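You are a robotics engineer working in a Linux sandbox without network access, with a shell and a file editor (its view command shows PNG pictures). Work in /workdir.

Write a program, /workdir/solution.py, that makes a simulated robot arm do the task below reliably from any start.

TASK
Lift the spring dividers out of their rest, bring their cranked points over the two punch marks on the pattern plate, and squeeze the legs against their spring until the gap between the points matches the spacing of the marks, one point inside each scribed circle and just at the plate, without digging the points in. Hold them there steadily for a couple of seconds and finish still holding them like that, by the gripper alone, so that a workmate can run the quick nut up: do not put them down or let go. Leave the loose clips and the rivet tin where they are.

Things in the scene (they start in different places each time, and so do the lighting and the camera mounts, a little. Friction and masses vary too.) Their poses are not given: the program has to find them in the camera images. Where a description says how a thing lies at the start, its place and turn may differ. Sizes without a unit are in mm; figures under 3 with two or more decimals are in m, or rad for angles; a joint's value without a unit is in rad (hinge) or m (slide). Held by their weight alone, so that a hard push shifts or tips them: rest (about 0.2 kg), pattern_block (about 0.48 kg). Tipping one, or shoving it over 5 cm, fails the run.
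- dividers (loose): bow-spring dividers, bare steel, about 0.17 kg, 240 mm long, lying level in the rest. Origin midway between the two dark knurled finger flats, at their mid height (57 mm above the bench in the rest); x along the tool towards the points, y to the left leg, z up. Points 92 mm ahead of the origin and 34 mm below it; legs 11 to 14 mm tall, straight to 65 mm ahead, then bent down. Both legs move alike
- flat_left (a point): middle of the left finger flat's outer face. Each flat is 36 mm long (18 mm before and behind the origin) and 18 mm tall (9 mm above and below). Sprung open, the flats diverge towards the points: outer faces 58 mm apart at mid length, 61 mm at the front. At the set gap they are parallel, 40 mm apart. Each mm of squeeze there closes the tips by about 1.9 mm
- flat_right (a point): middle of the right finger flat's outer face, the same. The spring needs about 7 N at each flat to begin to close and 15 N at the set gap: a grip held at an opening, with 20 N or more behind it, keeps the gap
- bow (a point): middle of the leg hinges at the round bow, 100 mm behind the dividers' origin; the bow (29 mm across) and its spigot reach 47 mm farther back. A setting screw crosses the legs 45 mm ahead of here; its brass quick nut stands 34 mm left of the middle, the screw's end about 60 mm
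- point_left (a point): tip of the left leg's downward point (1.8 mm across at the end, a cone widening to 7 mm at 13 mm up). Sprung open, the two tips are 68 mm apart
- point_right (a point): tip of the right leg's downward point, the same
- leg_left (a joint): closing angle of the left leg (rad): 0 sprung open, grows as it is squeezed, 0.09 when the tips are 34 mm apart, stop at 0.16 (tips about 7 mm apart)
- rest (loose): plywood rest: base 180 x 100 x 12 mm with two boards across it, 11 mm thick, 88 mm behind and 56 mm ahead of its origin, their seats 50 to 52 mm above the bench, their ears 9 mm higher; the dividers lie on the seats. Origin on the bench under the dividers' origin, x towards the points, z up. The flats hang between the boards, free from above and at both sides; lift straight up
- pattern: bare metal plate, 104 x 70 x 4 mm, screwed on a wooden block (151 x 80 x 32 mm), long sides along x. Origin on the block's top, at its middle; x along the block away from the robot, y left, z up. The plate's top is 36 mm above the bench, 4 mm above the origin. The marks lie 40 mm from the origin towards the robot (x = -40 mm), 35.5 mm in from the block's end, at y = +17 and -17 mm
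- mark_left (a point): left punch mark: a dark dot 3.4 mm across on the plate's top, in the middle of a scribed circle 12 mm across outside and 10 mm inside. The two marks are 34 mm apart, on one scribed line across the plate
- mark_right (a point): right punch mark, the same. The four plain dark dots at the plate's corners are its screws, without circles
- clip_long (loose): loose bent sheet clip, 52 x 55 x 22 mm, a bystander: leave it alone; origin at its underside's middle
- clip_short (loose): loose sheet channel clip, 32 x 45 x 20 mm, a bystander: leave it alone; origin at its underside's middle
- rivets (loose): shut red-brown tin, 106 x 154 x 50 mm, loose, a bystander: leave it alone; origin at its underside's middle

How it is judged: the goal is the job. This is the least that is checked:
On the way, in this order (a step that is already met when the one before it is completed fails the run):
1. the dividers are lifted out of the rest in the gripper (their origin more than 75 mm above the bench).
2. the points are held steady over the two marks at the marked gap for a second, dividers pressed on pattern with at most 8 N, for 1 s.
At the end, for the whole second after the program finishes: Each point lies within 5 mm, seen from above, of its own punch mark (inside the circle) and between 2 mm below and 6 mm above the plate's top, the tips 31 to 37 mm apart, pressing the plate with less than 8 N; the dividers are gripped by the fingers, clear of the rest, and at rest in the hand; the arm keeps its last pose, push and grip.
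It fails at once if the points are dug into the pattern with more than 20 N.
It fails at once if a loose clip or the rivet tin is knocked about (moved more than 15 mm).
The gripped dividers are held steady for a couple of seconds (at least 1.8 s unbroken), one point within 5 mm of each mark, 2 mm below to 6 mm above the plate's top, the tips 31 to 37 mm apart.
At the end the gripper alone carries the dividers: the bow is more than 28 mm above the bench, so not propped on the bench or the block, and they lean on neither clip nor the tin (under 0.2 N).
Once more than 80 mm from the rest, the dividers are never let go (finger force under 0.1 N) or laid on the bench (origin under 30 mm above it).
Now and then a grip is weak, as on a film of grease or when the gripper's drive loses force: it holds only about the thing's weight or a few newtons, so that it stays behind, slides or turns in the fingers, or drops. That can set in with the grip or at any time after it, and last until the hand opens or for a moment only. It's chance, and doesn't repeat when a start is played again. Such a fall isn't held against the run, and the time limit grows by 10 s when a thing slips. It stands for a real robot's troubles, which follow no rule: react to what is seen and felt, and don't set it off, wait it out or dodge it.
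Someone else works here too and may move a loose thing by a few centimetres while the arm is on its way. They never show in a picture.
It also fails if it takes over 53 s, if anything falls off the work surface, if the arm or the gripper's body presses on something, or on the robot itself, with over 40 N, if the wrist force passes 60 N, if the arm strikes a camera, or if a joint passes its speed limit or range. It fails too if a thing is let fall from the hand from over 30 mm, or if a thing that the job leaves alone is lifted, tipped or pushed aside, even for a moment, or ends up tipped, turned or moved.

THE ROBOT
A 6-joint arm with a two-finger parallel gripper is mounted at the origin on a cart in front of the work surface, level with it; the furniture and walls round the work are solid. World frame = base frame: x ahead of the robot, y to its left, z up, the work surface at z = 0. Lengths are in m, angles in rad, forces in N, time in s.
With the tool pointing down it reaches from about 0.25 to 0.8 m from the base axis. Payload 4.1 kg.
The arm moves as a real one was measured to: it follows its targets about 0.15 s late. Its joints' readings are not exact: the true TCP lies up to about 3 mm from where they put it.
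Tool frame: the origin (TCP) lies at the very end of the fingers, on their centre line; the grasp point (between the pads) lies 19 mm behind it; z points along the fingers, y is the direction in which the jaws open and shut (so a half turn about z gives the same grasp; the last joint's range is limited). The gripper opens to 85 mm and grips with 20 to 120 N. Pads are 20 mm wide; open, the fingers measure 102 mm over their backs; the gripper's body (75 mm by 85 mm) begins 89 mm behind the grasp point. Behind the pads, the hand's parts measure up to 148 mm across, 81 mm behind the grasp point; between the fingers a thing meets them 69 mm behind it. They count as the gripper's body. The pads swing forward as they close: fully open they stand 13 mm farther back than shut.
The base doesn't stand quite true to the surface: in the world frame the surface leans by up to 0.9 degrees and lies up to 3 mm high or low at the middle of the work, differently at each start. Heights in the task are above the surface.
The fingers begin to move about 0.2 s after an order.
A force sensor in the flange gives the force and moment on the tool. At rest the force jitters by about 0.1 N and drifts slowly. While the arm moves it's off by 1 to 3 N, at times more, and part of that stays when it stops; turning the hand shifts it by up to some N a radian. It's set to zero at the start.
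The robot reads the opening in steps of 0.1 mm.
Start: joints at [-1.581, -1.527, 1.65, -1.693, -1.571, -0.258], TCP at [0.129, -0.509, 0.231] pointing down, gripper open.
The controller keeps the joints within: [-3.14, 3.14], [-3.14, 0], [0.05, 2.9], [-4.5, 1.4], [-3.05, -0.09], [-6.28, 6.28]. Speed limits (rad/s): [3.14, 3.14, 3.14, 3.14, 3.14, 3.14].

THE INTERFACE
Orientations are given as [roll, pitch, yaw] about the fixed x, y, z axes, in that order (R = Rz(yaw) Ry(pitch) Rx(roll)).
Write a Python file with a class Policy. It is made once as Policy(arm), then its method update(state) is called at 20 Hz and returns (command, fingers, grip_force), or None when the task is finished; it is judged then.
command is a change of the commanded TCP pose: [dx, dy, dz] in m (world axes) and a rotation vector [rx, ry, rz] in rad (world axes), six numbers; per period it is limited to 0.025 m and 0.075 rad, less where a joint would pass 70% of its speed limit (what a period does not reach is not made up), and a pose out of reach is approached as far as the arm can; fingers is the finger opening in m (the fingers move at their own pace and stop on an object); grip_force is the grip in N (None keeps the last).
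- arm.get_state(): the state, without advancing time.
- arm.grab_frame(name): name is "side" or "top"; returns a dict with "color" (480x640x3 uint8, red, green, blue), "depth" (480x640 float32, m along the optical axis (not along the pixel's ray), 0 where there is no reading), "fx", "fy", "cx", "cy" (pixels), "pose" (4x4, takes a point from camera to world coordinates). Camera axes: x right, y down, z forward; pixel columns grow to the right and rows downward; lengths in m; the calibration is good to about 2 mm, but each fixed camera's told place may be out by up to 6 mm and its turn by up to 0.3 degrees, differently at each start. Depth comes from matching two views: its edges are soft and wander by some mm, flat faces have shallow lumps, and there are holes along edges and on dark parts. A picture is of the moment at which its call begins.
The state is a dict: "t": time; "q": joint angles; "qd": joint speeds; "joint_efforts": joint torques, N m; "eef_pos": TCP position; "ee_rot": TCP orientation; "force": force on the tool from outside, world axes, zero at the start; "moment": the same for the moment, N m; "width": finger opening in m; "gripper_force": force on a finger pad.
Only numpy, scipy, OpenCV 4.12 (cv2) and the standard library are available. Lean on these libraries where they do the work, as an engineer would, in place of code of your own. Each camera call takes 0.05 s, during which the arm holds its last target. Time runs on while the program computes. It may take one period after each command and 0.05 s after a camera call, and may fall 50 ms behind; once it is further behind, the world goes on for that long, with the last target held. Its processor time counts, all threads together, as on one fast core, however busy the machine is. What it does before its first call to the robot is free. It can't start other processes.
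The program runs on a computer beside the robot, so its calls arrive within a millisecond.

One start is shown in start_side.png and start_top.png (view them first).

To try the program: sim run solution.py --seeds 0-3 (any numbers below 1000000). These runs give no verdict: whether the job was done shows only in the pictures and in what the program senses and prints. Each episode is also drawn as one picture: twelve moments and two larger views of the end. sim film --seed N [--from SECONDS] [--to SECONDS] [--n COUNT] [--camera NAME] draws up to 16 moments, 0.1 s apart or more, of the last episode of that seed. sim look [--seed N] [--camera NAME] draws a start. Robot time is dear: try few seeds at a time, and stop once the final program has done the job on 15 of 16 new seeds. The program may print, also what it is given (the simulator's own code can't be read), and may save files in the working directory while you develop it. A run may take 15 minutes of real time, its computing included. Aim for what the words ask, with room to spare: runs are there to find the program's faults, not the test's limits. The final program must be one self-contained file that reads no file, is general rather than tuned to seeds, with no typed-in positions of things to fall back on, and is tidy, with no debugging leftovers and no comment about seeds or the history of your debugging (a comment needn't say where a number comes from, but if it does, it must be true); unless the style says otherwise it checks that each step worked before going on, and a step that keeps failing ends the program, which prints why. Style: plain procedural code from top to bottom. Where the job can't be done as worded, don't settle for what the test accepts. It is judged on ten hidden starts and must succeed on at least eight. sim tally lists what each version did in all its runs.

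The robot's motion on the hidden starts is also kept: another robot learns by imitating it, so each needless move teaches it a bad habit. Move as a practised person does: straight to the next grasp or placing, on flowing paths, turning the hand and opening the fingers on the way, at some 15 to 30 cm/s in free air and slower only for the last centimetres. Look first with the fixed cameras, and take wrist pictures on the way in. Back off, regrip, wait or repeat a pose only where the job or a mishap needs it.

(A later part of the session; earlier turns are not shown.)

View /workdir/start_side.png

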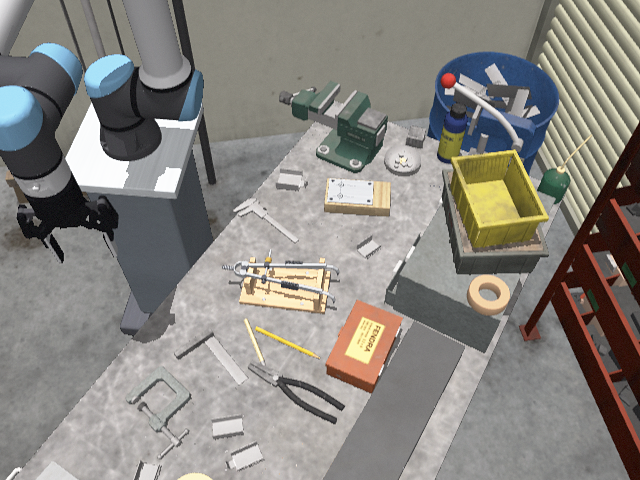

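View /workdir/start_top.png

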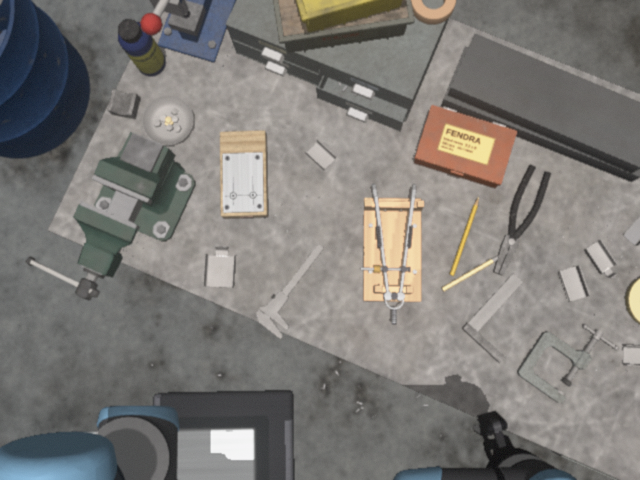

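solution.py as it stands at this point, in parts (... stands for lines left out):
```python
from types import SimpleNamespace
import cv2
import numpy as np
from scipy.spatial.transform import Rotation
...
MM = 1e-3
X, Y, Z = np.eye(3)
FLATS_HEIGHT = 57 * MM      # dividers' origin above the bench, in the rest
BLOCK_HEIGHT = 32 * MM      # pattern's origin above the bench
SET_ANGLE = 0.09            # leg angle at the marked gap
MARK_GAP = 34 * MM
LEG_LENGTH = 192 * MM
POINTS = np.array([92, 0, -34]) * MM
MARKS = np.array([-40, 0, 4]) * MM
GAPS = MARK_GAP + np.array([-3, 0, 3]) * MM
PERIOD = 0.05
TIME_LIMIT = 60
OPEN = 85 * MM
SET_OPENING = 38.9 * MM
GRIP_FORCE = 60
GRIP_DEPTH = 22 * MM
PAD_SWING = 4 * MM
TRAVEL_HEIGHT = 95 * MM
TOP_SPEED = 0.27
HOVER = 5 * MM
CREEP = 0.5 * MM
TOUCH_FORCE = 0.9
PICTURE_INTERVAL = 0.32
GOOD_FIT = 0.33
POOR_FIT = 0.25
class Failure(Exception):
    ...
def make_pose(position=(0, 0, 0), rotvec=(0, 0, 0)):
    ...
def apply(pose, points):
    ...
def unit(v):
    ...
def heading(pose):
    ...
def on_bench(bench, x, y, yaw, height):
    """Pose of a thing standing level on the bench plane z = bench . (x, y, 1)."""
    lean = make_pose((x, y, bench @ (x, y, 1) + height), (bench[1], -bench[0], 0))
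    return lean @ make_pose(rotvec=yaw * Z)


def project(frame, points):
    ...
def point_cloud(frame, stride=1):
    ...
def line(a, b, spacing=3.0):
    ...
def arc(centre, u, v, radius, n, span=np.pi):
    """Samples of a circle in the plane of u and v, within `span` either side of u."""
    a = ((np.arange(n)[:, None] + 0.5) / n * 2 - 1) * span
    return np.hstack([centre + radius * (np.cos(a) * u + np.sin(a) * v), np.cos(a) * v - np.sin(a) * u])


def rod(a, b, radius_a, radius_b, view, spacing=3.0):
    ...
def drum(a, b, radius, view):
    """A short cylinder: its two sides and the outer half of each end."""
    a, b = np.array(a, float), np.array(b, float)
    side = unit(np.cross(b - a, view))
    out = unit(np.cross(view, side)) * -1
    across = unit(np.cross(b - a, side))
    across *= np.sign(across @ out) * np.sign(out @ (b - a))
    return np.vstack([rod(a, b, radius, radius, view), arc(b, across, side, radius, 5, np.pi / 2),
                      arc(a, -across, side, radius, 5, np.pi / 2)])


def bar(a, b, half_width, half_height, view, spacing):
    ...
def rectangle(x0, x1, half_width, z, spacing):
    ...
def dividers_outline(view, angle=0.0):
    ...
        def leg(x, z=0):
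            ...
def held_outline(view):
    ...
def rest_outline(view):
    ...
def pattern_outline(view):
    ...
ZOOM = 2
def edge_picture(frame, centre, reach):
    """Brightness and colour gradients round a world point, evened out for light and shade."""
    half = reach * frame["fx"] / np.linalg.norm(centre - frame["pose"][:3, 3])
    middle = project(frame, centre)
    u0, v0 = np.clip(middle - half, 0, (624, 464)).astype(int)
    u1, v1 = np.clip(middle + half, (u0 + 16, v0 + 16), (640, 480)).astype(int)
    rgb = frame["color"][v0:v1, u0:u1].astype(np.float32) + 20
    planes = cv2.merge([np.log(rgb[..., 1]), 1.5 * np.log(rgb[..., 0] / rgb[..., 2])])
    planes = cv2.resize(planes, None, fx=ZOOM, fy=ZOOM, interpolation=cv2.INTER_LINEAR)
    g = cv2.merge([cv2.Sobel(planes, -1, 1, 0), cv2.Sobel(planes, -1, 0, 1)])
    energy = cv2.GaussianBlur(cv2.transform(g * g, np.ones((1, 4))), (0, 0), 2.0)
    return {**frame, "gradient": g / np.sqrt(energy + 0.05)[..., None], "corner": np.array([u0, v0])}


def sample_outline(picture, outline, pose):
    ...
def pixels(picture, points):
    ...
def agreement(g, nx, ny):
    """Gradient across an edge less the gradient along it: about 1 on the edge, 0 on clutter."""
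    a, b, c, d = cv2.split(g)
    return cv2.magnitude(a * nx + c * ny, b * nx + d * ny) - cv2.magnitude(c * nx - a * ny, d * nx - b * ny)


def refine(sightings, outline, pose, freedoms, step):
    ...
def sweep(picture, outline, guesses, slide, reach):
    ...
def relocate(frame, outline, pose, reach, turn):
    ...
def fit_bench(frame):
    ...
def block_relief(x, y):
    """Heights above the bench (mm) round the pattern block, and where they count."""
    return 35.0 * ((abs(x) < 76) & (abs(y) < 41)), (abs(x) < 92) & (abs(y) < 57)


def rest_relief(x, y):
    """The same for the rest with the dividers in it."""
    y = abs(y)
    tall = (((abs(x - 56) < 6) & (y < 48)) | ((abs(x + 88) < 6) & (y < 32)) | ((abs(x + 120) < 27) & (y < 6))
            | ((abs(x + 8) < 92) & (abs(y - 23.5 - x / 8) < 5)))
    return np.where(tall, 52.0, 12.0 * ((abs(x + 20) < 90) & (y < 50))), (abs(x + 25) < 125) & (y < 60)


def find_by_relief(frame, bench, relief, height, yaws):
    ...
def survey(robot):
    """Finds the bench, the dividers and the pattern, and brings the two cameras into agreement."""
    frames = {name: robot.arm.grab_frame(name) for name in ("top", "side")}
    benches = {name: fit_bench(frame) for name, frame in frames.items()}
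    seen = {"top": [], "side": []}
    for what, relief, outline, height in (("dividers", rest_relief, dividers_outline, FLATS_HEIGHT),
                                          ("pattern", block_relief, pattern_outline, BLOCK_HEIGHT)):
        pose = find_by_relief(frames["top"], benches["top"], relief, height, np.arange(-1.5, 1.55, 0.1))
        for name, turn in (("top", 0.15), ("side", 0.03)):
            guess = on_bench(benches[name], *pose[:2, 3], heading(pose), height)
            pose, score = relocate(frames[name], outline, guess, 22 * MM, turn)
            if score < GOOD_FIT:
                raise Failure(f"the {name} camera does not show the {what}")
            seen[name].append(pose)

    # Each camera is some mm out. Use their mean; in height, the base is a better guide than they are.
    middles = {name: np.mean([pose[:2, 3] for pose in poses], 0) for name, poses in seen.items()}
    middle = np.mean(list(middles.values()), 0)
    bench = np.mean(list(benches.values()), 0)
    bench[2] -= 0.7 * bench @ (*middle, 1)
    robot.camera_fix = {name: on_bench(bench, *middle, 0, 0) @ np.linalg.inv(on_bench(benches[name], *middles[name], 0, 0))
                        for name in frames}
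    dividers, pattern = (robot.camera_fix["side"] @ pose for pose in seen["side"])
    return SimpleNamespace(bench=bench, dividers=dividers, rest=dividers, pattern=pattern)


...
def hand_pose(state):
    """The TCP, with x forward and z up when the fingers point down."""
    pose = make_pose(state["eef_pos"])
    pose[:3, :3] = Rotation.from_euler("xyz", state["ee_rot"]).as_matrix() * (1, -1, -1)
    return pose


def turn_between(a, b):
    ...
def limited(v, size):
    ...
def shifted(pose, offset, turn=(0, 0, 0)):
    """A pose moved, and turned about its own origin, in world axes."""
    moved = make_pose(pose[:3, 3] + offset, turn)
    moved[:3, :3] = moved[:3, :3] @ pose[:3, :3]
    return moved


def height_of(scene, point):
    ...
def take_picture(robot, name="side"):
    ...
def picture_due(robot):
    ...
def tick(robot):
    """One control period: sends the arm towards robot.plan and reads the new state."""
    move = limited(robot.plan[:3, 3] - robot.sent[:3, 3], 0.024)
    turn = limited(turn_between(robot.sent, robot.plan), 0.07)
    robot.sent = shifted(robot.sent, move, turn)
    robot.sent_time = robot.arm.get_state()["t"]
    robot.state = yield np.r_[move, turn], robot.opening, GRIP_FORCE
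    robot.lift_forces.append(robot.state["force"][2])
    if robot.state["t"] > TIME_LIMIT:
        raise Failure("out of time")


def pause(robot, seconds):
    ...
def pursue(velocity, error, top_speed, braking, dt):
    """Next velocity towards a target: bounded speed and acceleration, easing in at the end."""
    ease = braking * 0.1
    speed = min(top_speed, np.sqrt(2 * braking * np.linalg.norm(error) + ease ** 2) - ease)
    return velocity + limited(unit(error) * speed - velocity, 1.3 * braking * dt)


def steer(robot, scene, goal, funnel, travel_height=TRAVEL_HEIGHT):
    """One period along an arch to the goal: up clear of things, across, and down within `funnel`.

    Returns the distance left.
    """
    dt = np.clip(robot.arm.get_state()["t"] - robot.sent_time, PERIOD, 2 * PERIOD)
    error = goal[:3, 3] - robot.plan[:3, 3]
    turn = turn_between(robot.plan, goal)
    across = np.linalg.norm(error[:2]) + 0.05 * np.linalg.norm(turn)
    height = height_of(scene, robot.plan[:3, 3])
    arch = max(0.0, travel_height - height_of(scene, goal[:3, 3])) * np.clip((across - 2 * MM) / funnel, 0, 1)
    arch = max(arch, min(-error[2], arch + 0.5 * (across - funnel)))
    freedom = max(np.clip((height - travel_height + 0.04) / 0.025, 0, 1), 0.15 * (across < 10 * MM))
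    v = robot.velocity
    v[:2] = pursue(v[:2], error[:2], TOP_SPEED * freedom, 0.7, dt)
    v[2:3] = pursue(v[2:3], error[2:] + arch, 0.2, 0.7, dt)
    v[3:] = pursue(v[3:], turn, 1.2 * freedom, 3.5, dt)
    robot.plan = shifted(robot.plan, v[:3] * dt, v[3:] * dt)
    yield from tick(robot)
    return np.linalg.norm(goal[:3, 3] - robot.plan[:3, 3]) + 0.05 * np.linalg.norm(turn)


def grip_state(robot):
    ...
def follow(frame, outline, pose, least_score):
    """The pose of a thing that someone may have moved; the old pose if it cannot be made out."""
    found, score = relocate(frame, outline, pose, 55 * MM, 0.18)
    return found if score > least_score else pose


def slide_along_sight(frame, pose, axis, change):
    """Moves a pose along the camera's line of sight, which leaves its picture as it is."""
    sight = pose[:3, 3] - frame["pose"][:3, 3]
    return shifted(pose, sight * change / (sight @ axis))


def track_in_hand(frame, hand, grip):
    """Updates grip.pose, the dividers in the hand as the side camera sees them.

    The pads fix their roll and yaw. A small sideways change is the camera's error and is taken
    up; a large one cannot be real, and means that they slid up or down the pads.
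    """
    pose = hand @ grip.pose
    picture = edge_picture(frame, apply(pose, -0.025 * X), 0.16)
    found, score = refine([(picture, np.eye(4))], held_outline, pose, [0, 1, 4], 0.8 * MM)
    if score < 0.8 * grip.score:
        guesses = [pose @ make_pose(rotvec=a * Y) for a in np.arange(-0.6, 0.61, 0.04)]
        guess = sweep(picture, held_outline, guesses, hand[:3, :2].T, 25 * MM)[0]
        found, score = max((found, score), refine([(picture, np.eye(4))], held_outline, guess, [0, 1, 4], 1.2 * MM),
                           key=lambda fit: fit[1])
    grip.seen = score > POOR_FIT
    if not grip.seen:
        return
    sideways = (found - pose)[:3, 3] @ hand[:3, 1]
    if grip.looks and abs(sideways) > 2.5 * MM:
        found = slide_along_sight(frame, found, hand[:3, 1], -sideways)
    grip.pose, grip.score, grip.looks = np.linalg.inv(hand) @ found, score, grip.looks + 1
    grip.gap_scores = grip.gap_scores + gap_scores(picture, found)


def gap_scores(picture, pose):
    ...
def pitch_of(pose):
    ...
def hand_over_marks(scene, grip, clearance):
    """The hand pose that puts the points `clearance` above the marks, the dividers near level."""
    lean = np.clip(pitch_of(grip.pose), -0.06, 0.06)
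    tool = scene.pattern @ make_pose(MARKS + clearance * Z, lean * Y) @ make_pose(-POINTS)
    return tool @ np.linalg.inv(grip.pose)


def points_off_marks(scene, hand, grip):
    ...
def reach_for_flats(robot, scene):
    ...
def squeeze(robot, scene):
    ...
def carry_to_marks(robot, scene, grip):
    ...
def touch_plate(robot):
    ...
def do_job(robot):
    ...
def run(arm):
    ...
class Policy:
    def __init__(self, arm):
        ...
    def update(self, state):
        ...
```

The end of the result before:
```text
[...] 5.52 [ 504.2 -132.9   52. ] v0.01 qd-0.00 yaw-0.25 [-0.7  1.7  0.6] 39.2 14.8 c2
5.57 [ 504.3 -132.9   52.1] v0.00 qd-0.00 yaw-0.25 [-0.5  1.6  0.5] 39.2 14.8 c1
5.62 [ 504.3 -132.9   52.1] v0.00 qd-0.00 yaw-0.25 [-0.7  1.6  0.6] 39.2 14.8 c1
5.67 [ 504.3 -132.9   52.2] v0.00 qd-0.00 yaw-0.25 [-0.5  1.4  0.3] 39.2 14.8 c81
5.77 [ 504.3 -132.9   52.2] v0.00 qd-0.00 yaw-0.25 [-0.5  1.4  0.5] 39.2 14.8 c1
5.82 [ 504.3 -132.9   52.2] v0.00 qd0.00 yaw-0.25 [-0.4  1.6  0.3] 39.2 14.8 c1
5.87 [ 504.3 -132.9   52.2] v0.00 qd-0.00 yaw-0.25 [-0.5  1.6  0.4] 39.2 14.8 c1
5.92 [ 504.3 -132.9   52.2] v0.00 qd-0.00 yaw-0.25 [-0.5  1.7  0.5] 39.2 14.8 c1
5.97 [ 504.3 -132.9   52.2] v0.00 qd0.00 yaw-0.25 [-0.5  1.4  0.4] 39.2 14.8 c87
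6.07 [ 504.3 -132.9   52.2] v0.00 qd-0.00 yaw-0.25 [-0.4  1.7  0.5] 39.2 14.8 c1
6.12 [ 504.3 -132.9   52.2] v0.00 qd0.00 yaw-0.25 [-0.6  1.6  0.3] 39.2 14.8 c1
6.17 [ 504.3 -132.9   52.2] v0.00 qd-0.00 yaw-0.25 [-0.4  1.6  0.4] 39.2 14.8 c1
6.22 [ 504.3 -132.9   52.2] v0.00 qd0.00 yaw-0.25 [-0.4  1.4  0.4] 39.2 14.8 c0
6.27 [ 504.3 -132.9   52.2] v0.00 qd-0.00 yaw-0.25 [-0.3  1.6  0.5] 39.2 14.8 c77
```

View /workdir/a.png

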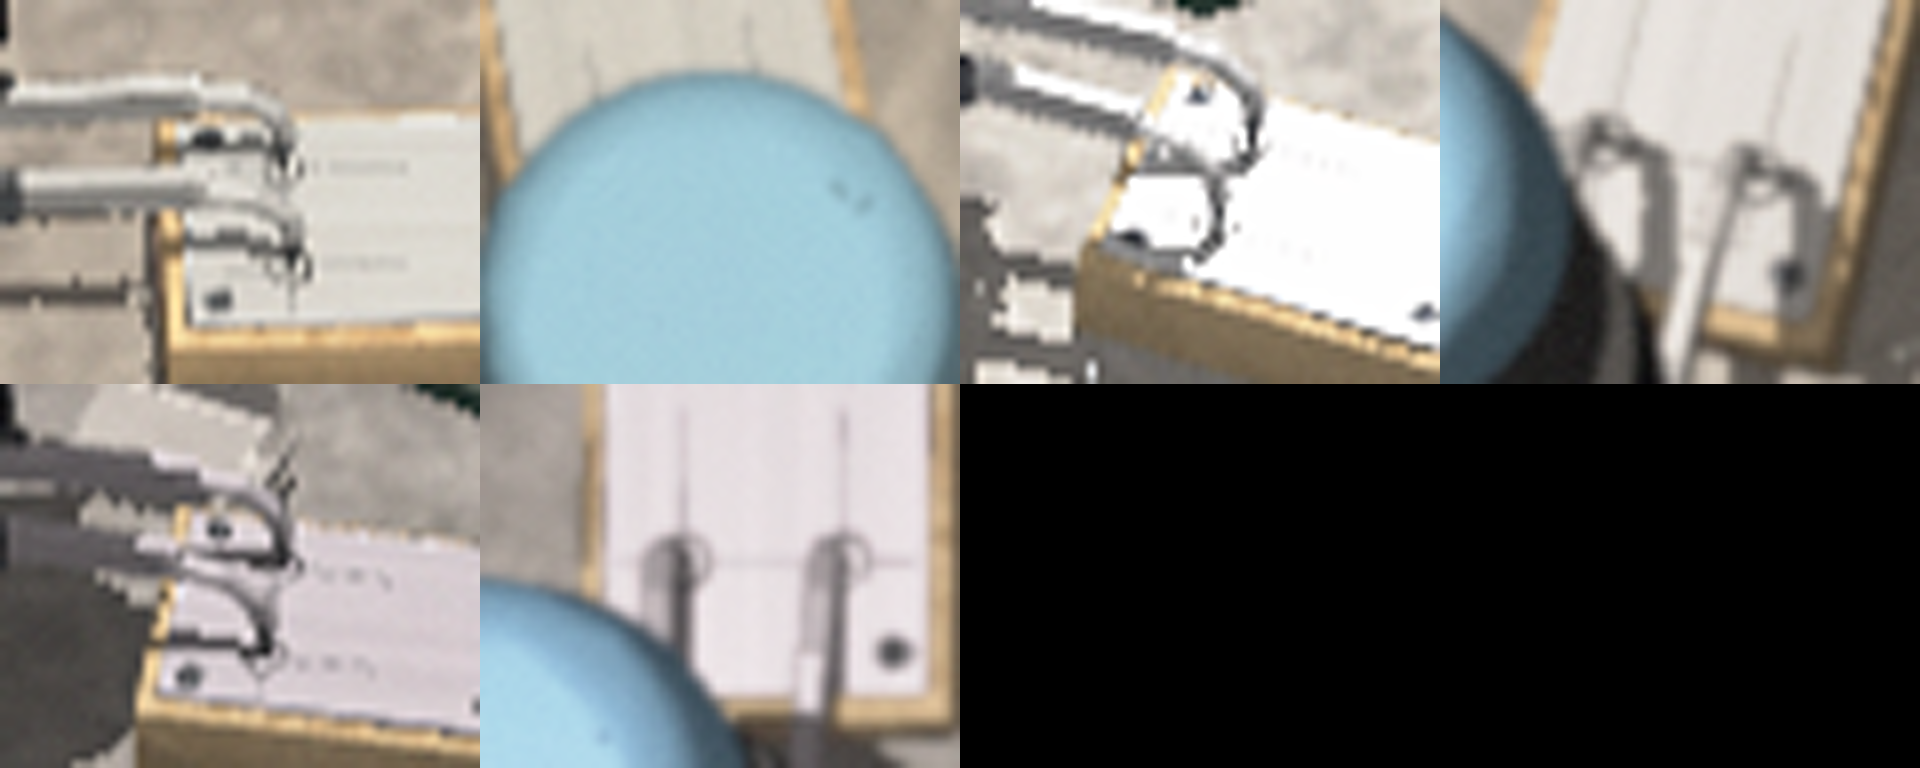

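```bash
cd /workdir; cat > solution.py <<'E'
"""Lifts the spring dividers from their rest and holds their points on the pattern's punch marks.

Both cameras find the things at the start. After that the side camera, which the arm does not
block, sees the dividers and the pattern in the same picture, so that its own error cancels.
The plate's height is found by touch.
"""
from types import SimpleNamespace

import cv2
import numpy as np
from scipy.spatial.transform import Rotation

cv2.setNumThreads(1)

MM = 1e-3
X, Y, Z = np.eye(3)

# The things
FLATS_HEIGHT = 57 * MM                  # dividers' origin above the bench, in the rest
BLOCK_HEIGHT = 32 * MM                  # pattern's origin above the bench
POINTS = np.array([92, 0, -34]) * MM    # midway between the points, in the dividers' frame
MARKS = np.array([-40, 0, 4]) * MM      # midway between the marks, in the pattern's frame
LEG_LENGTH = 192 * MM                   # hinge to point
SET_ANGLE = 0.09                        # leg angle at the marked gap
GAP_PER_SQUEEZE = 1.9

# The grip
OPEN = 85 * MM
FIRST_CONTACT = 63 * MM                 # opening just clear of the flats
SET_OPENING = 38.9 * MM                 # the flats' 40 mm, less the fingers' give under the spring
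GRIP_FORCE = 60
GRIP_DEPTH = 23 * MM                    # flats above the TCP when the squeeze begins
PAD_SWING = 5 * MM                      # how far the pads swing forward during the squeeze

# Motion
PERIOD = 0.05
TOP_SPEED = 0.26
TRAVEL_HEIGHT = 95 * MM                 # TCP above the bench: the points then clear the rest and the tin
HOVER = 5 * MM                          # points above the plate when the creep down begins
CREEP = 0.5 * MM                        # per period
TOUCH_FORCE = 0.9
HOLD_TIME = 2.4
TIME_LIMIT = 51
SLIP_ALLOWANCE = 10

# Seeing
ZOOM = 2
PICTURE_INTERVAL = 0.32
GOOD_FIT = 0.33
POOR_FIT = 0.25


class Failure(Exception):
    """The job cannot go on."""


# ---------------------------------------------------------------- geometry

def make_pose(position=(0, 0, 0), rotvec=(0, 0, 0)):
    pose = np.eye(4)
    pose[:3, :3] = cv2.Rodrigues(np.array(rotvec, float))[0]
    pose[:3, 3] = position
    return pose


def shifted(pose, offset, turn=(0, 0, 0)):
    """A pose moved, and turned about its own origin, in world axes."""
    moved = make_pose(pose[:3, 3] + offset, turn)
    moved[:3, :3] = moved[:3, :3] @ pose[:3, :3]
    return moved


def apply(pose, points):
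    return points @ pose[:3, :3].T + pose[:3, 3]


def unit(v):
    return v / (np.linalg.norm(v, axis=-1, keepdims=True) + 1e-12)


def limited(v, size):
    return v * min(1.0, size / (np.linalg.norm(v) + 1e-12))


def heading_of(pose):
    return np.arctan2(pose[1, 0], pose[0, 0])


def pitch_of(pose):
    return -np.arcsin(pose[2, 0])


def turn_between(a, b):
    return Rotation.from_matrix(b[:3, :3] @ a[:3, :3].T).as_rotvec()


def on_bench(bench, x, y, yaw, height):
    """Pose of a thing standing level on the bench plane z = bench . (x, y, 1)."""
    lean = make_pose((x, y, bench @ (x, y, 1) + height), (bench[1], -bench[0], 0))
    return lean @ make_pose(rotvec=yaw * Z)


def height_of(bench, pose):
    return pose[2, 3] - bench @ (*pose[:2, 3], 1)


def project(frame, points):
    p = apply(np.linalg.inv(frame["pose"]), points)
    return p[..., :2] / p[..., 2:] * (frame["fx"], frame["fy"]) + (frame["cx"], frame["cy"])


def point_cloud(frame, stride):
    v, u = np.mgrid[:480:stride, :640:stride]
    d = frame["depth"][::stride, ::stride]
    p = np.stack([(u - frame["cx"]) / frame["fx"] * d, (v - frame["cy"]) / frame["fy"] * d, d], -1)
    return apply(frame["pose"], p[d > 0])


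# ---------------------------------------------------------------- outlines
# An outline is an array of edge samples (x, y, z, tangent x, y, z) in mm, in the thing's own
# frame. `view` is the direction from the thing to the camera in that frame.

def line(a, b, spacing=3.0):
    a, b = np.array(a, float), np.array(b, float)
    n = max(1, round(np.linalg.norm(b - a) / spacing))
    s = (np.arange(n)[:, None] + 0.5) / n
    return np.hstack([a + s * (b - a), np.tile(unit(b - a), (n, 1))])


def arc(centre, u, v, radius, n, span=np.pi):
    """Samples of a circle in the plane of u and v, within `span` either side of u."""
    a = ((np.arange(n)[:, None] + 0.5) / n * 2 - 1) * span
    return np.hstack([centre + radius * (np.cos(a) * u + np.sin(a) * v), np.cos(a) * v - np.sin(a) * u])


def rod(a, b, radius_a, radius_b, view):
    """The two sides of a cylinder or cone."""
    a, b = np.array(a, float), np.array(b, float)
    side = unit(np.cross(b - a, view))
    return np.vstack([line(a + s * radius_a * side, b + s * radius_b * side) for s in (1, -1)])


def drum(a, b, radius, view):
    """A short cylinder: its two sides and the outer half of each end."""
    a, b = np.array(a, float), np.array(b, float)
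    side = unit(np.cross(b - a, view))
    outward = unit(np.cross(b - a, side)) * np.sign((b - a) @ view)
    return np.vstack([rod(a, b, radius, radius, view), arc(b, outward, side, radius, 5, np.pi / 2),
                      arc(a, -outward, side, radius, 5, np.pi / 2)])


def bar(a, b, half_width, half_height, view, spacing):
    """The three long edges that the camera sees of a level bar."""
    a, b = np.array(a, float), np.array(b, float)
    side = unit(np.cross(Z, b - a))
    side *= half_width * np.sign(side @ view)
    up = Z * half_height * np.sign(view[2])
    return np.vstack([line(a + c, b + c, spacing) for c in (up - side, up + side, side - up)])


def rectangle(x0, x1, half_width, z, spacing):
    c = [(x0, -half_width, z), (x1, -half_width, z), (x1, half_width, z), (x0, half_width, z)]
    return np.vstack([line(c[i - 1], c[i], spacing) for i in range(4)])


def leg_outline(view, side):
    """One leg (side 1 left, -1 right) at the set gap: hinge, screw post, shank, crank, point, flat's ends."""
    def at(x, z=0):
        return x, side * (10.5 + (x + 100) * 6.5 / 192), z

    edges = [drum(at(-100, -7.5), at(-100, 7.5), 6.5, view),
             drum(at(-54.5, -7.5), at(-54.5, 7.5), 4.8, view),
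             bar(at(-91), at(-62), 2.8, 5.8, view, 6),
             bar(at(-47), at(-20), 2.8, 6.2, view, 6),
             bar(at(20), at(66), 2.8, 7, view, 5),
             rod(at(69), at(81, -1), 3.5, 3.5, view),
             rod(at(81, -1), at(90.3, -11), 3.5, 3.5, view),
             rod(at(90.3, -11), at(92, -21), 3.5, 3.5, view),
             rod(at(92, -21), at(92, -32), 3.5, 1.3, view)]
    for x in (-18, 18):
        edges.append(line((x, side * 14, 9), (x, side * 20, 9)))
        if side * view[1] > 0.3:
            edges.append(line((x, side * 20, -9), (x, side * 20, 9)))
    return np.vstack(edges)


def swung_out(edges, side, angle):
    hinge = np.array([-100, side * 10.5, 0])
    turn = make_pose(rotvec=side * angle * Z)[:3, :3]
    return np.hstack([(edges[:, :3] - hinge) @ turn.T + hinge, edges[:, 3:] @ turn.T])


def bow_outline(view):
    """What does not move with the legs: spigot, bow, quick nut and the screw's end."""
    return np.vstack([rod((-146, 0, 0), (-122, 0, 0), 4.3, 4.3, view), arc((-146, 0, 0), Y, Z, 4.3, 4),
                      arc((-105, 0, 6), -X, Y, 15.5, 10, 1.3),
                      drum((-55, 23.5, 0), (-55, 34.5, 0), 6.3, view), rod((-55, 41, 0), (-55, 56, 0), 2, 2, view)])


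def open_outline(view):
    """The dividers sprung open, their flats in sight."""
    legs = [np.vstack([leg_outline(view, s), bar((-18, s * 17, 0), (18, s * 17, 0), 3, 9, view, 5)]) for s in (1, -1)]
    return np.vstack([bow_outline(view), swung_out(legs[0], 1, SET_ANGLE), swung_out(legs[1], -1, SET_ANGLE)])


def held_outline(view, slack=0.0):
    """The dividers in the fingers, each leg `slack` radians wider than at the set gap."""
    return np.vstack([bow_outline(view)] + [swung_out(leg_outline(view, s), s, slack) for s in (1, -1)])


def rest_outline(view):
    """The base and the front board's seat, in the frame of the dividers lying in the rest."""
    return np.vstack([rectangle(-110, 70, 50, -45, 6), rectangle(50.5, 61.5, 36, -7, 6)])


def pattern_outline(view):
    """The plate, the block's top and the four screws."""
    screws = [arc((x, s * y, 4), X, Y, 3.7, 16) for x, y in ((-60, 28), (26, 26)) for s in (1, -1)]
    return np.vstack([rectangle(-69, 35, 35, 4, 7), rectangle(-75.5, 75.5, 40, 0, 9), *screws])


# ---------------------------------------------------------------- fitting outlines to pictures

def edge_picture(frame, centre, reach):
    """Brightness and colour gradients round a world point, evened out for light and shade."""
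    half = reach * frame["fx"] / np.linalg.norm(centre - frame["pose"][:3, 3])
    middle = project(frame, centre)
    u0, v0 = np.clip(middle - half, 0, (624, 464)).astype(int)
    u1, v1 = np.clip(middle + half, (u0 + 16, v0 + 16), (640, 480)).astype(int)
    rgb = frame["color"][v0:v1, u0:u1].astype(np.float32) + 20
    planes = cv2.merge([np.log(rgb[..., 1]), 1.5 * np.log(rgb[..., 0] / rgb[..., 2])])
    planes = cv2.resize(planes, None, fx=ZOOM, fy=ZOOM, interpolation=cv2.INTER_LINEAR)
    g = cv2.merge([cv2.Sobel(planes, -1, 1, 0), cv2.Sobel(planes, -1, 0, 1)])
    energy = cv2.GaussianBlur(cv2.transform(g * g, np.ones((1, 4))), (0, 0), 2.0)
    return {**frame, "gradient": g / np.sqrt(energy + 0.05)[..., None], "corner": np.array([u0, v0])}


def view_of(frame, pose):
    return unit(apply(np.linalg.inv(pose), frame["pose"][:3, 3]))


def pixels(picture, poses, points):
    """Where points of a thing fall in the gradient picture, for one pose or a stack of them."""
    u0, v0 = (np.array([picture["cx"], picture["cy"]]) - picture["corner"] + 0.5) * ZOOM - 0.5
    lens = np.array([[picture["fx"] * ZOOM, 0, u0, 0], [0, picture["fy"] * ZOOM, v0, 0], [0, 0, 1, 0]])
    camera = (lens @ np.linalg.inv(picture["pose"]) @ poses).astype(np.float32)
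    p = camera[..., :3] @ points.T.astype(np.float32) + camera[..., 3:]
    return p[..., 0, :] / p[..., 2, :], p[..., 1, :] / p[..., 2, :]


def edge_normals(picture, pose, edges):
    """For each edge sample, the direction across the edge in the picture."""
    u0, v0 = pixels(picture, pose, edges[:, :3] * MM)
    u1, v1 = pixels(picture, pose, (edges[:, :3] + edges[:, 3:]) * MM)
    return unit(np.stack([v0 - v1, u1 - u0], -1)).T


def agreement(gradient, nx, ny):
    """Gradient across an edge less the gradient along it: about 1 on the edge, 0 on clutter."""
    a, b, c, d = cv2.split(gradient)
    return cv2.magnitude(a * nx + c * ny, b * nx + d * ny) - cv2.magnitude(c * nx - a * ny, d * nx - b * ny)


def fit_scores(picture, poses, edges):
    """Mean agreement of an outline with the picture, for each of a stack of similar poses."""
    gradient = cv2.remap(picture["gradient"], *pixels(picture, poses, edges[:, :3] * MM), cv2.INTER_LINEAR)
    return agreement(gradient, *edge_normals(picture, poses[len(poses) // 2], edges)).mean(1)


def refine(sightings, pose, freedoms, step):
    """Pattern search for the pose that best lays the outlines on their pictures, and its score.

    sightings: (picture, edges) pairs.
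    freedoms: which of the thing's own x, y, z, roll, pitch, yaw (0 to 5) may change.
    """
    span, shrink = ((-2, -1, 0, 1, 2), 0.4) if len(freedoms) <= 3 else ((-1, 0, 1), 0.75)
    moves = np.zeros((len(span) ** len(freedoms), 6))
    moves[:, freedoms] = np.stack(np.meshgrid(*[span] * len(freedoms)), -1).reshape(-1, len(freedoms))
    while step > 0.15 * MM:
        trials = np.tile(np.eye(4), (len(moves), 1, 1))
        trials[:, :3, :3] = Rotation.from_rotvec(moves[:, 3:] * step / (0.04, 0.1, 0.1)).as_matrix()
        trials[:, :3, 3] = moves[:, :3] * step
        trials = pose @ trials
        scores = np.mean([fit_scores(picture, trials, edges) for picture, edges in sightings], 0)
        pose = trials[scores.argmax()]
        step *= shrink
    return pose, scores.max()


def sweep(picture, edges, guesses, slide, reach):
    """Slides the outline over the picture from each guessed pose; returns the best (pose, score).

    slide: the two world directions in which the thing may move, by about `reach` either way.
    """
    r = int(reach * picture["fx"] / np.linalg.norm(guesses[0][:3, 3] - picture["pose"][:3, 3]))
    coarse = np.ascontiguousarray(picture["gradient"][::ZOOM, ::ZOOM])
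    turns = np.arange(8, dtype=np.float32) * np.float32(np.pi / 8)
    maps = np.array([cv2.dilate(agreement(coarse, np.cos(a), np.sin(a)), np.ones((2, 2))) for a in turns])
    windows = np.lib.stride_tricks.sliding_window_view(np.pad(maps, ((0, 0), (r, r), (r, r))),
                                                       (2 * r + 1, 2 * r + 1), (1, 2))
    found = []
    for guess in guesses:
        u, v = (np.clip(np.ceil(p / ZOOM).astype(int), 0, size - 1)
                for p, size in zip(pixels(picture, guess, edges[:, :3] * MM), maps.shape[:0:-1]))
        nx, ny = edge_normals(picture, guess, edges)
        bins = np.round(np.arctan2(ny, nx) * 8 / np.pi).astype(int) % 8
        _, score, _, shift = cv2.minMaxLoc(windows[bins, v, u].mean(0))
        found.append((score, guess, np.array(shift) - r))
    score, guess, shift = max(found, key=lambda item: item[0])
    pose, target = guess, project(picture, guess[:3, 3]) + shift
    for _ in range(2):
        here = project(picture, pose[:3, 3])
        per_mm = project(picture, pose[:3, 3] + slide * MM) - here
        pose = shifted(pose, np.linalg.solve(per_mm.T, target - here) @ slide * MM)
    return pose, score


def turned(pose, axis, limit, step=0.035):
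    return [pose @ make_pose(rotvec=a * axis) for a in np.linspace(-limit, limit, 2 * round(limit / step) + 1)]


def relocate(frame, outline, pose, reach, turn):
    """Finds a thing that may have slid by up to `reach` and `turn`; returns its pose and score."""
    picture = edge_picture(frame, pose[:3, 3], 0.13 + reach)
    edges = outline(view_of(frame, pose))
    guess, _ = sweep(picture, edges, turned(pose, Z, turn), pose[:3, :2].T, reach)
    return refine([(picture, edges)], guess, [0, 1, 5], 1.3 * MM)


def follow(frame, outline, pose):
    """The pose of a thing that someone may have moved; the old pose if it cannot be made out."""
    found, score = relocate(frame, outline, pose, 55 * MM, 0.21)
    return found if score > GOOD_FIT else pose


# ---------------------------------------------------------------- finding things from scratch

def fit_bench(frame):
    """The bench plane (a, b, c), z = a x + b y + c, as this camera sees it within the arm's reach."""
    p = point_cloud(frame, 4)
    p = p[(abs(p[:, 2]) < 0.025) & (abs(np.hypot(p[:, 0], p[:, 1]) - 0.6) < 0.25)]
    rows = np.c_[p[:, :2], np.ones(len(p))]
    keep = np.ones(len(p), bool)
    for tolerance in (12, 7, 5, 4, 4):
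        plane = np.linalg.lstsq(rows[keep], p[keep, 2], rcond=None)[0]
        keep = abs(rows @ plane - p[:, 2]) < tolerance * MM
    return plane


def block_relief(x, y):
    """Heights above the bench (mm) round the pattern block, and where they count."""
    return 35.0 * ((abs(x) < 76) & (abs(y) < 41)), (abs(x) < 92) & (abs(y) < 57)


def rest_relief(x, y):
    """The same for the rest with the dividers in it."""
    y = abs(y)
    boards = ((abs(x - 56) < 6) & (y < 48)) | ((abs(x + 88) < 6) & (y < 32))
    tool = ((abs(x + 120) < 27) & (y < 6)) | ((abs(x + 8) < 92) & (abs(y - 23.5 - x / 8) < 5))
    return np.where(boards | tool, 52.0, 12.0 * ((abs(x + 20) < 90) & (y < 50))), (abs(x + 25) < 125) & (y < 60)


def find_by_relief(frame, bench, relief, height):
    """Rough pose of a thing facing away from the robot, from matching its relief to the height map."""
    cell, half = 5 * MM, 32
    p = point_cloud(frame, 2)
    p = p[(p[:, 2] > -0.03) & (np.hypot(p[:, 0], p[:, 1]) < 0.9)]
    corner = p[:, :2].min(0)
    index = np.round((p[:, :2] - corner) / cell).astype(int)
    heights = np.zeros(index.max(0) + 1, np.float32)
    heights[tuple(index.T)] = np.clip(p[:, 2] - p[:, :2] @ bench[:2] - bench[2], 0, 0.08) / MM
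    a, b = np.mgrid[-half:half + 1, -half:half + 1] * cell / MM
    best = (np.inf,)
    for yaw in np.arange(-1.5, 1.55, 0.12):
        shape, mask = relief(a * np.cos(yaw) + b * np.sin(yaw), b * np.cos(yaw) - a * np.sin(yaw))
        shape = cv2.GaussianBlur(shape.astype(np.float32), (0, 0), 0.7)
        misfits = cv2.matchTemplate(heights, shape, cv2.TM_SQDIFF, mask=mask.astype(np.float32))
        misfit, _, (column, row), _ = cv2.minMaxLoc(misfits)
        best = min(best, (misfit / mask.sum(), row, column, yaw))
    return on_bench(bench, *(corner + (np.array(best[1:3]) + half) * cell), best[3], height)


def survey(robot):
    """Finds the bench, the dividers and the pattern, and brings the two cameras into agreement."""
    frames = {name: robot.arm.grab_frame(name) for name in ("top", "side")}
    benches = {name: fit_bench(frame) for name, frame in frames.items()}
    seen = {name: [] for name in frames}
    for what, relief, outline, height in (("dividers", rest_relief, open_outline, FLATS_HEIGHT),
                                          ("pattern", block_relief, pattern_outline, BLOCK_HEIGHT)):
        pose = find_by_relief(frames["top"], benches["top"], relief, height)
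        for name, turn in (("top", 0.18), ("side", 0.035)):
            guess = on_bench(benches[name], *pose[:2, 3], heading_of(pose), height)
            pose, score = relocate(frames[name], outline, guess, 25 * MM, turn)
            if score < GOOD_FIT:
                raise Failure(f"the {name} camera does not show the {what}")
            seen[name].append(pose)

    # Each camera is some mm out, so use their mean. In height the robot's base is the better guide.
    middles = {name: np.mean([pose[:2, 3] for pose in poses], 0) for name, poses in seen.items()}
    middle = np.mean(list(middles.values()), 0)
    bench = np.mean(list(benches.values()), 0)
    bench[2] -= 0.7 * bench @ (*middle, 1)
    for name in frames:
        as_seen = on_bench(benches[name], *middles[name], 0, 0)
        robot.camera_fix[name] = on_bench(bench, *middle, 0, 0) @ np.linalg.inv(as_seen)
    dividers, pattern = (robot.camera_fix["side"] @ pose for pose in seen["side"])
    return SimpleNamespace(bench=bench, dividers=dividers, rest=dividers, pattern=pattern)


def find_fallen(top, side, bench, last):
    """Finds dividers that fell near `last`: place and heading from above, height and tilt from the side."""
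    pictures = [edge_picture(frame, last[:3, 3], 0.28) for frame in (top, side)]
    fits = []
    for height, pitch in ((23 * MM, -0.12), (42 * MM, -0.12), (60 * MM, 0.0)):
        level = on_bench(bench, *last[:2, 3], heading_of(last), height)
        guesses = [pose @ make_pose(rotvec=pitch * Y) for pose in turned(level, Z, 1.0)]
        pose, _ = sweep(pictures[0], open_outline(view_of(top, level)), guesses, level[:3, :2].T, 0.1)
        sightings = [(picture, open_outline(view_of(picture, pose))) for picture in pictures]
        pose, _ = refine(sightings[:1], pose, [0, 1, 5], 1.3 * MM)
        guesses = [tilted for rolled in turned(pose, X, 0.3, 0.15) for tilted in turned(rolled, Y, 0.35)]
        slide = np.array([unit(top["pose"][:3, 3] - pose[:3, 3]), side["pose"][:3, 0]])
        pose, _ = sweep(*sightings[1], guesses, slide, 20 * MM)
        fits.append(refine(sightings, pose, [0, 1, 2, 3, 4, 5], 2 * MM))
    return max(fits, key=lambda fit: fit[1])


# ---------------------------------------------------------------- the dividers in the hand

def slide_along_sight(frame, pose, axis, change):
    """Moves a pose along the camera's line of sight, which leaves its picture as it is."""
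    sight = pose[:3, 3] - frame["pose"][:3, 3]
    return shifted(pose, sight * change / (sight @ axis))


def gap_scores(picture, pose):
    """Agreement with the points 3 mm too near, at the marked gap, and 3 mm too far apart."""
    legs = {side: leg_outline(view_of(picture, pose), side) for side in (1, -1)}
    return [sum(fit_scores(picture, pose[None], swung_out(legs[side], side, error / 2 / LEG_LENGTH))[0] for side in legs)
            for error in (-3 * MM, 0, 3 * MM)]


def gap_error(grip):
    """How much too far apart the points are: the peak of a parabola through the mean scores."""
    narrow, right, wide = np.mean(grip.gap_scores, 0)
    return 3 * MM * np.clip((wide - narrow) / max(2 * (2 * right - narrow - wide), 1e-6), -1, 1)


def track_in_hand(robot, frame, hand, grip):
    """Updates grip.pose, the dividers in the hand as the side camera sees them.

    The pads fix their roll and yaw. A small sideways change is the camera's error and is taken
    up; a large one cannot be real, and means that they slid up or down the pads.
    """
    pose = hand @ grip.pose
    picture = edge_picture(frame, apply(pose, -25 * MM * X), 0.15)
    slack = np.clip((robot.state["width"] - robot.opening) * GAP_PER_SQUEEZE / 2 / LEG_LENGTH, 0, SET_ANGLE)
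    edges = held_outline(view_of(frame, pose), slack)
    found, score = refine([(picture, edges)], pose, [0, 1, 4], 0.9 * MM)
    if score < 0.8 * grip.score or score < GOOD_FIT:
        guess, _ = sweep(picture, edges, turned(pose, Y, 0.6 if grip.seen else 1.2), hand[:3, :2].T, 25 * MM)
        found, score = max((found, score), refine([(picture, edges)], guess, [0, 1, 4], 1.3 * MM), key=lambda fit: fit[1])
    grip.seen = score > POOR_FIT
    if not grip.seen:
        return
    sideways = (found - pose)[:3, 3] @ hand[:3, 1]
    if np.isfinite(grip.score) and abs(sideways) > 2.5 * MM:
        found = slide_along_sight(frame, found, hand[:3, 1], -sideways)
    grip.pose, grip.score = np.linalg.inv(hand) @ found, score
    if grip_feel(robot) == "firm":
        grip.gap_scores.append(gap_scores(picture, found))


def grip_feel(robot):
    """'weak' if the spring forces the pads apart, 'empty' with nothing between them, else 'firm'."""
    if robot.state["width"] > robot.opening + 1.5 * MM:
        return "weak"
    return "firm" if robot.state["gripper_force"] > 3 else "empty"


def grip_trouble(robot, grip):
    """What is wrong with the grip ('empty', 'weak' or 'slipped'), or None."""
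    for feel, periods in (("empty", 2), ("weak", 5)):
        if robot.feels[-periods:] == [feel] * periods:
            return feel
    slid = grip.pose[:3, 3] - grip.first_pose[:3, 3]
    if abs(slid[0]) > 9 * MM or slid[2] < -8 * MM or abs(pitch_of(grip.pose)) > 0.4:
        return "slipped"
    return None


def hand_over_marks(scene, grip, clearance):
    """The hand pose that puts the points `clearance` above the marks, the dividers near level."""
    lean = np.clip(pitch_of(grip.pose), -0.07, 0.07)
    tool = scene.pattern @ make_pose(MARKS + clearance * Z, lean * Y) @ make_pose(-POINTS)
    return tool @ np.linalg.inv(grip.pose)


def points_off_marks(scene, hand, grip):
    """From the marks to the points, in the pattern's axes."""
    return apply(np.linalg.inv(scene.pattern) @ hand @ grip.pose, POINTS) - MARKS


# ---------------------------------------------------------------- moving and looking

def hand_pose(state):
    """The TCP, with x forward and z up when the fingers point down."""
    pose = make_pose(state["eef_pos"])
    pose[:3, :3] = Rotation.from_euler("xyz", state["ee_rot"]).as_matrix() * (1, -1, -1)
    return pose


def take_picture(robot, name="side"):
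    """A frame, and the hand's pose at that moment."""
    state = robot.arm.get_state()
    frame = robot.arm.grab_frame(name)
    robot.picture_time = state["t"]
    return {**frame, "pose": robot.camera_fix[name] @ frame["pose"]}, hand_pose(state)


def picture_due(robot):
    return robot.state["t"] - robot.picture_time > PICTURE_INTERVAL


def look_at_work(robot, scene, grip):
    """Updates the dividers in the hand and the pattern from one picture."""
    frame, hand = take_picture(robot)
    track_in_hand(robot, frame, hand, grip)
    scene.pattern = follow(frame, pattern_outline, scene.pattern)
    return frame, hand


def tick(robot):
    """One control period: sends the arm towards robot.plan and reads the new state."""
    move = limited(robot.plan[:3, 3] - robot.sent[:3, 3], 0.024)
    turn = limited(turn_between(robot.sent, robot.plan), 0.07)
    robot.sent = shifted(robot.sent, move, turn)
    robot.sent_time = robot.arm.get_state()["t"]
    robot.state = yield np.r_[move, turn], robot.opening, GRIP_FORCE
    robot.up_forces.append(robot.state["force"][2])
    robot.feels.append(grip_feel(robot))
    if robot.state["t"] > robot.deadline:
        raise Failure("time is up")


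def pause(robot, seconds):
    robot.velocity[:] = 0
    for _ in range(round(seconds / PERIOD)):
        yield from tick(robot)


def pursue(velocity, error, top_speed, braking, dt):
    """Next velocity towards a target: bounded speed and acceleration, easing in at the end."""
    ease = braking * 0.1
    speed = min(top_speed, np.sqrt(2 * braking * np.linalg.norm(error) + ease ** 2) - ease)
    return velocity + limited(unit(error) * speed - velocity, 1.3 * braking * dt)


def steer(robot, scene, goal, funnel, travel_height=TRAVEL_HEIGHT):
    """One period along an arch to the goal: up clear of things, across, and down within `funnel`.

    Returns the distance left.
    """
    dt = np.clip(robot.arm.get_state()["t"] - robot.sent_time, PERIOD, 2 * PERIOD)
    error = goal[:3, 3] - robot.plan[:3, 3]
    turn = turn_between(robot.plan, goal)
    across = np.linalg.norm(error[:2]) + 0.05 * np.linalg.norm(turn)
    arch = max(0.0, travel_height - height_of(scene.bench, goal)) * np.clip((across - 3 * MM) / funnel, 0, 1)
    arch = max(arch, min(-error[2], arch + 0.5 * (across - funnel)))
    clear = np.clip((height_of(scene.bench, robot.plan) - travel_height + 0.04) / 0.025, 0, 1)
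    freedom = max(clear, 0.15 if across < 3 * MM + funnel else 0.0)
    v = robot.velocity
    v[:2] = pursue(v[:2], error[:2], TOP_SPEED * freedom, 0.7, dt)
    v[2:3] = pursue(v[2:3], error[2:] + arch, 0.2, 0.7, dt)
    v[3:] = pursue(v[3:], turn, 1.2 * freedom, 3.5, dt)
    robot.plan = shifted(robot.plan, v[:3] * dt, v[3:] * dt)
    yield from tick(robot)
    return np.linalg.norm(goal[:3, 3] - robot.plan[:3, 3]) + 0.05 * np.linalg.norm(turn)


def pushed_up(robot):
    """Rise of the upward force on the tool over the last few periods."""
    return np.mean(robot.up_forces[-2:]) - np.median(robot.up_forces[-9:-3])


# ---------------------------------------------------------------- the steps of the job

def reach_for_flats(robot, scene):
    """Brings the open fingers down either side of the flats. False if they meet something."""
    robot.opening = OPEN
    left = np.inf
    while left > 3 * MM:
        if picture_due(robot):
            scene.dividers = follow(take_picture(robot)[0], open_outline, scene.dividers)
        depth = min(GRIP_DEPTH, height_of(scene.bench, scene.dividers) - 5 * MM)
        goal = scene.dividers @ make_pose(-depth * Z)
        left = yield from steer(robot, scene, goal, 20 * MM)
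        if pushed_up(robot) > 10:
            return False
    robot.plan = goal
    return True


def squeeze(robot, scene):
    """Closes the legs to the set gap. The pads swing forward as they close, so the hand rises to match."""
    start = robot.plan
    robot.opening = FIRST_CONTACT
    yield from pause(robot, 0.15)
    for share in np.linspace(0, 1, 9)[1:]:
        robot.opening = FIRST_CONTACT + share * (SET_OPENING - FIRST_CONTACT)
        robot.plan = start @ make_pose(share * PAD_SWING * Z)
        yield from tick(robot)
    for _ in range(8):
        if grip_feel(robot) != "weak":
            break
        yield from tick(robot)
    depth = (np.linalg.inv(robot.plan) @ scene.dividers)[2, 3]
    grip = SimpleNamespace(pose=make_pose(depth * Z), score=np.inf, seen=True, gap_scores=[])
    track_in_hand(robot, *take_picture(robot), grip)
    grip.first_pose = grip.pose
    return grip


def carry_to_marks(robot, scene, grip):
    """Brings the points to just above the marks, steering by sight. Returns the trouble, if any."""
    left = np.inf
    while left > 1.5 * MM:
        if trouble := grip_trouble(robot, grip):
            return trouble
        if picture_due(robot):
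            look_at_work(robot, scene, grip)
        left = yield from steer(robot, scene, hand_over_marks(scene, grip, HOVER), 50 * MM)
    return None if grip.seen else "slipped"


def trim_gap(robot, grip):
    """Corrects the opening if several pictures agree that the gap is well off the marks' spacing."""
    if len(grip.gap_scores) >= 4 and abs(gap_error(grip)) > 1.8 * MM:
        robot.opening = np.clip(robot.opening - 0.7 * gap_error(grip) / GAP_PER_SQUEEZE,
                                SET_OPENING - 1 * MM, SET_OPENING + 1 * MM)
        grip.gap_scores.clear()


def touch_plate(robot, scene, grip):
    """Creeps down until the points meet the plate, and takes their height from that. False if they don't."""
    robot.velocity[:] = 0
    point_in_hand = apply(grip.pose, POINTS)[2]
    felt = False
    for n in range(round((HOVER + 6 * MM) / CREEP)):
        robot.plan = shifted(robot.plan, -CREEP * Z)
        yield from tick(robot)
        if grip_trouble(robot, grip):
            return False
        if felt := n > 3 and pushed_up(robot) > TOUCH_FORCE:
            robot.plan = shifted(robot.plan, (robot.state["eef_pos"][2] - robot.plan[2, 3]) * Z)
            break
    yield from pause(robot, 0.25)
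    frame, hand = look_at_work(robot, scene, grip)
    # In a slippery grip the plate tips the dividers up with too little force to feel.
    touching = felt or apply(grip.pose, POINTS)[2] > point_in_hand + 2.5 * MM
    above = points_off_marks(scene, hand, grip)[2]
    lower = above if touching else above - HOVER
    grip.pose = np.linalg.inv(hand) @ slide_along_sight(frame, hand @ grip.pose, Z, -lower)
    return touching


def hold_on_marks(robot, scene, grip):
    """Keeps still and watches. False as soon as the points are off the marks or the grip changes."""
    until = robot.state["t"] + HOLD_TIME
    offsets = [points_off_marks(scene, hand_pose(robot.state), grip)]
    while robot.state["t"] < until:
        off = np.mean(offsets[-2:], 0)
        if np.linalg.norm(off[:2]) > 2.5 * MM or abs(off[2]) > 3 * MM:
            return False
        if grip_feel(robot) != "firm" or grip_trouble(robot, grip) or not grip.seen:
            return False
        if picture_due(robot):
            offsets.append(points_off_marks(scene, look_at_work(robot, scene, grip)[1], grip))
        yield from tick(robot)
    return True


def set_points(robot, scene, grip):
    """Carries the dividers over, touches down and holds. Returns the trouble with the grip, if any."""
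    for _ in range(6):
        if trouble := (yield from carry_to_marks(robot, scene, grip)):
            return trouble
        trim_gap(robot, grip)
        if (yield from touch_plate(robot, scene, grip)) and (yield from hold_on_marks(robot, scene, grip)):
            return None
        print(f"{robot.state['t']:.1f} s: the points are not steady on the marks; setting them again")
    raise Failure("the points will not stay on the marks")


def put_back(robot, scene, grip):
    """Lays badly held dividers back in the rest, where it is safe to let go of them."""
    left = np.inf
    while left > 2 * MM and grip_trouble(robot, grip) != "empty":
        if picture_due(robot):
            frame, hand = take_picture(robot)
            track_in_hand(robot, frame, hand, grip)
            scene.rest = follow(frame, rest_outline, scene.rest)
        lean = pitch_of(grip.pose) - np.clip(pitch_of(grip.pose), -0.5, 0.5)
        goal = scene.rest @ make_pose(rotvec=lean * Y) @ np.linalg.inv(grip.pose)
        overhang = 0.15 * abs(np.sin(pitch_of(robot.plan @ grip.pose)))
        left = yield from steer(robot, scene, goal, 20 * MM, TRAVEL_HEIGHT + overhang)
        if pushed_up(robot) > 8:
            robot.plan = hand_pose(robot.state)
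            break


def find_again(robot, scene, last, standby):
    """Opens the hand and finds the dividers: back in the rest, or else wherever they fell near `last`."""
    robot.opening = OPEN
    yield from pause(robot, 0.6)
    frame, _ = take_picture(robot)
    pose, score = relocate(frame, open_outline, scene.rest, 15 * MM, 0.1)
    if score < GOOD_FIT:
        while (yield from steer(robot, scene, standby, 20 * MM)) > 10 * MM:
            pass
        yield from pause(robot, 0.1)
        pose, score = find_fallen(take_picture(robot, "top")[0], take_picture(robot)[0], scene.bench, last)
        if score < GOOD_FIT:
            raise Failure("the dividers fell and are not lying where their flats can be gripped")
    scene.dividers = pose


def do_job(robot):
    standby = robot.plan
    scene = survey(robot)
    for attempt in range(5):
        if not (yield from reach_for_flats(robot, scene)):
            print(f"{robot.state['t']:.1f} s: the fingers met something on the way down")
            robot.plan = shifted(hand_pose(robot.state), 20 * MM * Z)
            yield from find_again(robot, scene, scene.dividers, standby)
            continue
        if attempt == 0:
            scene.rest = scene.dividers
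        grip = yield from squeeze(robot, scene)
        trouble = yield from set_points(robot, scene, grip)
        if trouble is None:
            off = points_off_marks(scene, hand_pose(robot.state), grip) / MM
            print(f"Holding: points {np.hypot(*off[:2]):.1f} mm off the marks, gap {gap_error(grip) / MM:+.1f} mm off")
            return
        print(f"{robot.state['t']:.1f} s: grip {trouble}; taking a new one")
        robot.deadline = TIME_LIMIT + SLIP_ALLOWANCE
        yield from put_back(robot, scene, grip)
        yield from find_again(robot, scene, hand_pose(robot.state) @ grip.pose, standby)
    raise Failure("no grip on the dividers would hold")


def run(arm):
    state = yield
    robot = SimpleNamespace(arm=arm, state=state, plan=hand_pose(state), sent=hand_pose(state), velocity=np.zeros(6),
                            opening=OPEN, sent_time=np.inf, picture_time=np.inf, deadline=TIME_LIMIT,
                            camera_fix={}, up_forces=[0.0] * 9, feels=[])
    try:
        yield from do_job(robot)
    except Failure as reason:
        print("Stopped:", reason)


class Policy:
    """Runs the job one control period at a time."""

    def __init__(self, arm):
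        self.job = run(arm)
        next(self.job)

    def update(self, state):
        try:
            return self.job.send(state)
        except StopIteration:
            return None
E
python3 - <<'E'
s=open('/workdir/solution.py').read()
s=s.replace("picture_time=np.inf","picture_time=0.0")
s=s.replace('''    dividers, pattern = (robot.camera_fix''','''    robot.picture_time = robot.arm.get_state()["t"]
    dividers, pattern = (robot.camera_fix''')
open('/workdir/solution.py','w').write(s)
h=open('/workdir/hook.py').read()
h+='''
_t=track_in_hand
TR=[]
def track_in_hand(robot,frame,hand,grip):
    _t(robot,frame,hand,grip)
    TR.append((round(robot.state['t'],2),*(grip.pose[:3,3]*1e3).round(1).tolist(),round(float(np.degrees(pitch_of(grip.pose))),1),round(float(grip.score),2),bool(grip.seen),round(robot.state['width']*1e3,1)))
_s=slide_along_sight
def slide_along_sight(f,p,a,c):
    print('slide',a.round(1),round(c*1e3,1));return _s(f,p,a,c)
'''
h=h.replace("name='r_","s.log['tr']=TR;print('minscore',min([t[5] for t in TR]+[9]),'inhand',TR[-1:] );name='r_")
open('/workdir/hook.py','w').write(h)
E
cat > t3.py <<'E'
import solution as S,vis,numpy as np,pickle,glob,time
v=S.unit(np.array([.1,-.6,.8]));a=S.open_outline(v);b=vis.dividers_outline(v)
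from scipy.spatial import cKDTree
print(a.shape,b.shape,cKDTree(b[:,:3]).query(a[:,:3])[0].max())
class A:
    def __init__(s,d):s.d=d
    def grab_frame(s,n):return s.d[n][0]
    def get_state(s):return {'t':0}
for f in sorted(glob.glob('data/s*')):
    r=S.SimpleNamespace(arm=A(pickle.load(open(f,'rb'))),camera_fix={});t=time.process_time();sc=S.survey(r);t1=time.process_time()
    fr=r.arm.d['side'][0];fr={**fr,'pose':r.camera_fix['side']@fr['pose']}
    d=S.follow(fr,S.open_outline,sc.dividers);t2=time.process_time()
    re,s=S.relocate(fr,S.rest_outline,sc.dividers,.05,.2)
    print(sc.dividers[:3,3].round(4),sc.pattern[:3,3].round(4),round(t1-t,2),round(t2-t1,3),((np.linalg.inv(d)@re)[:2,3]*1e3).round(1),np.degrees(S.heading_of(re)-S.heading_of(d)).round(1),s)
E
OMP_NUM_THREADS=1 python3 t3.py
```

```text
(378, 6) (378, 6) 2.842170943040401e-14
[ 0.4014 -0.3498  0.0578] [ 0.6029 -0.2461  0.0301] 0.28 0.035 [ 7.6 -0.7] -0.4 0.46453312
[ 0.4512 -0.4186  0.0562] [ 0.5374 -0.184   0.0327] 0.26 0.041 [ 3.1 -0.4] 0.0 0.516774
[ 0.4455 -0.3644  0.0552] [ 0.6159 -0.152   0.0343] 0.33 0.046 [ 2.2 -4. ] 3.1 0.43764284
[ 0.4744 -0.3771  0.0584] [ 0.5785 -0.1782  0.0351] 0.31 0.045 [4.3 0.3] 0.2 0.5585449
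[ 0.4322 -0.3989  0.0556] [ 0.5691 -0.1701  0.0339] 0.3 0.038 [ 4.1 -3.4] 0.9 0.56445664
[ 0.3938 -0.3903  0.0587] [ 0.618  -0.2041  0.0311] 0.3 0.041 [ 3.9 -1. ] 0.0 0.53930634
```

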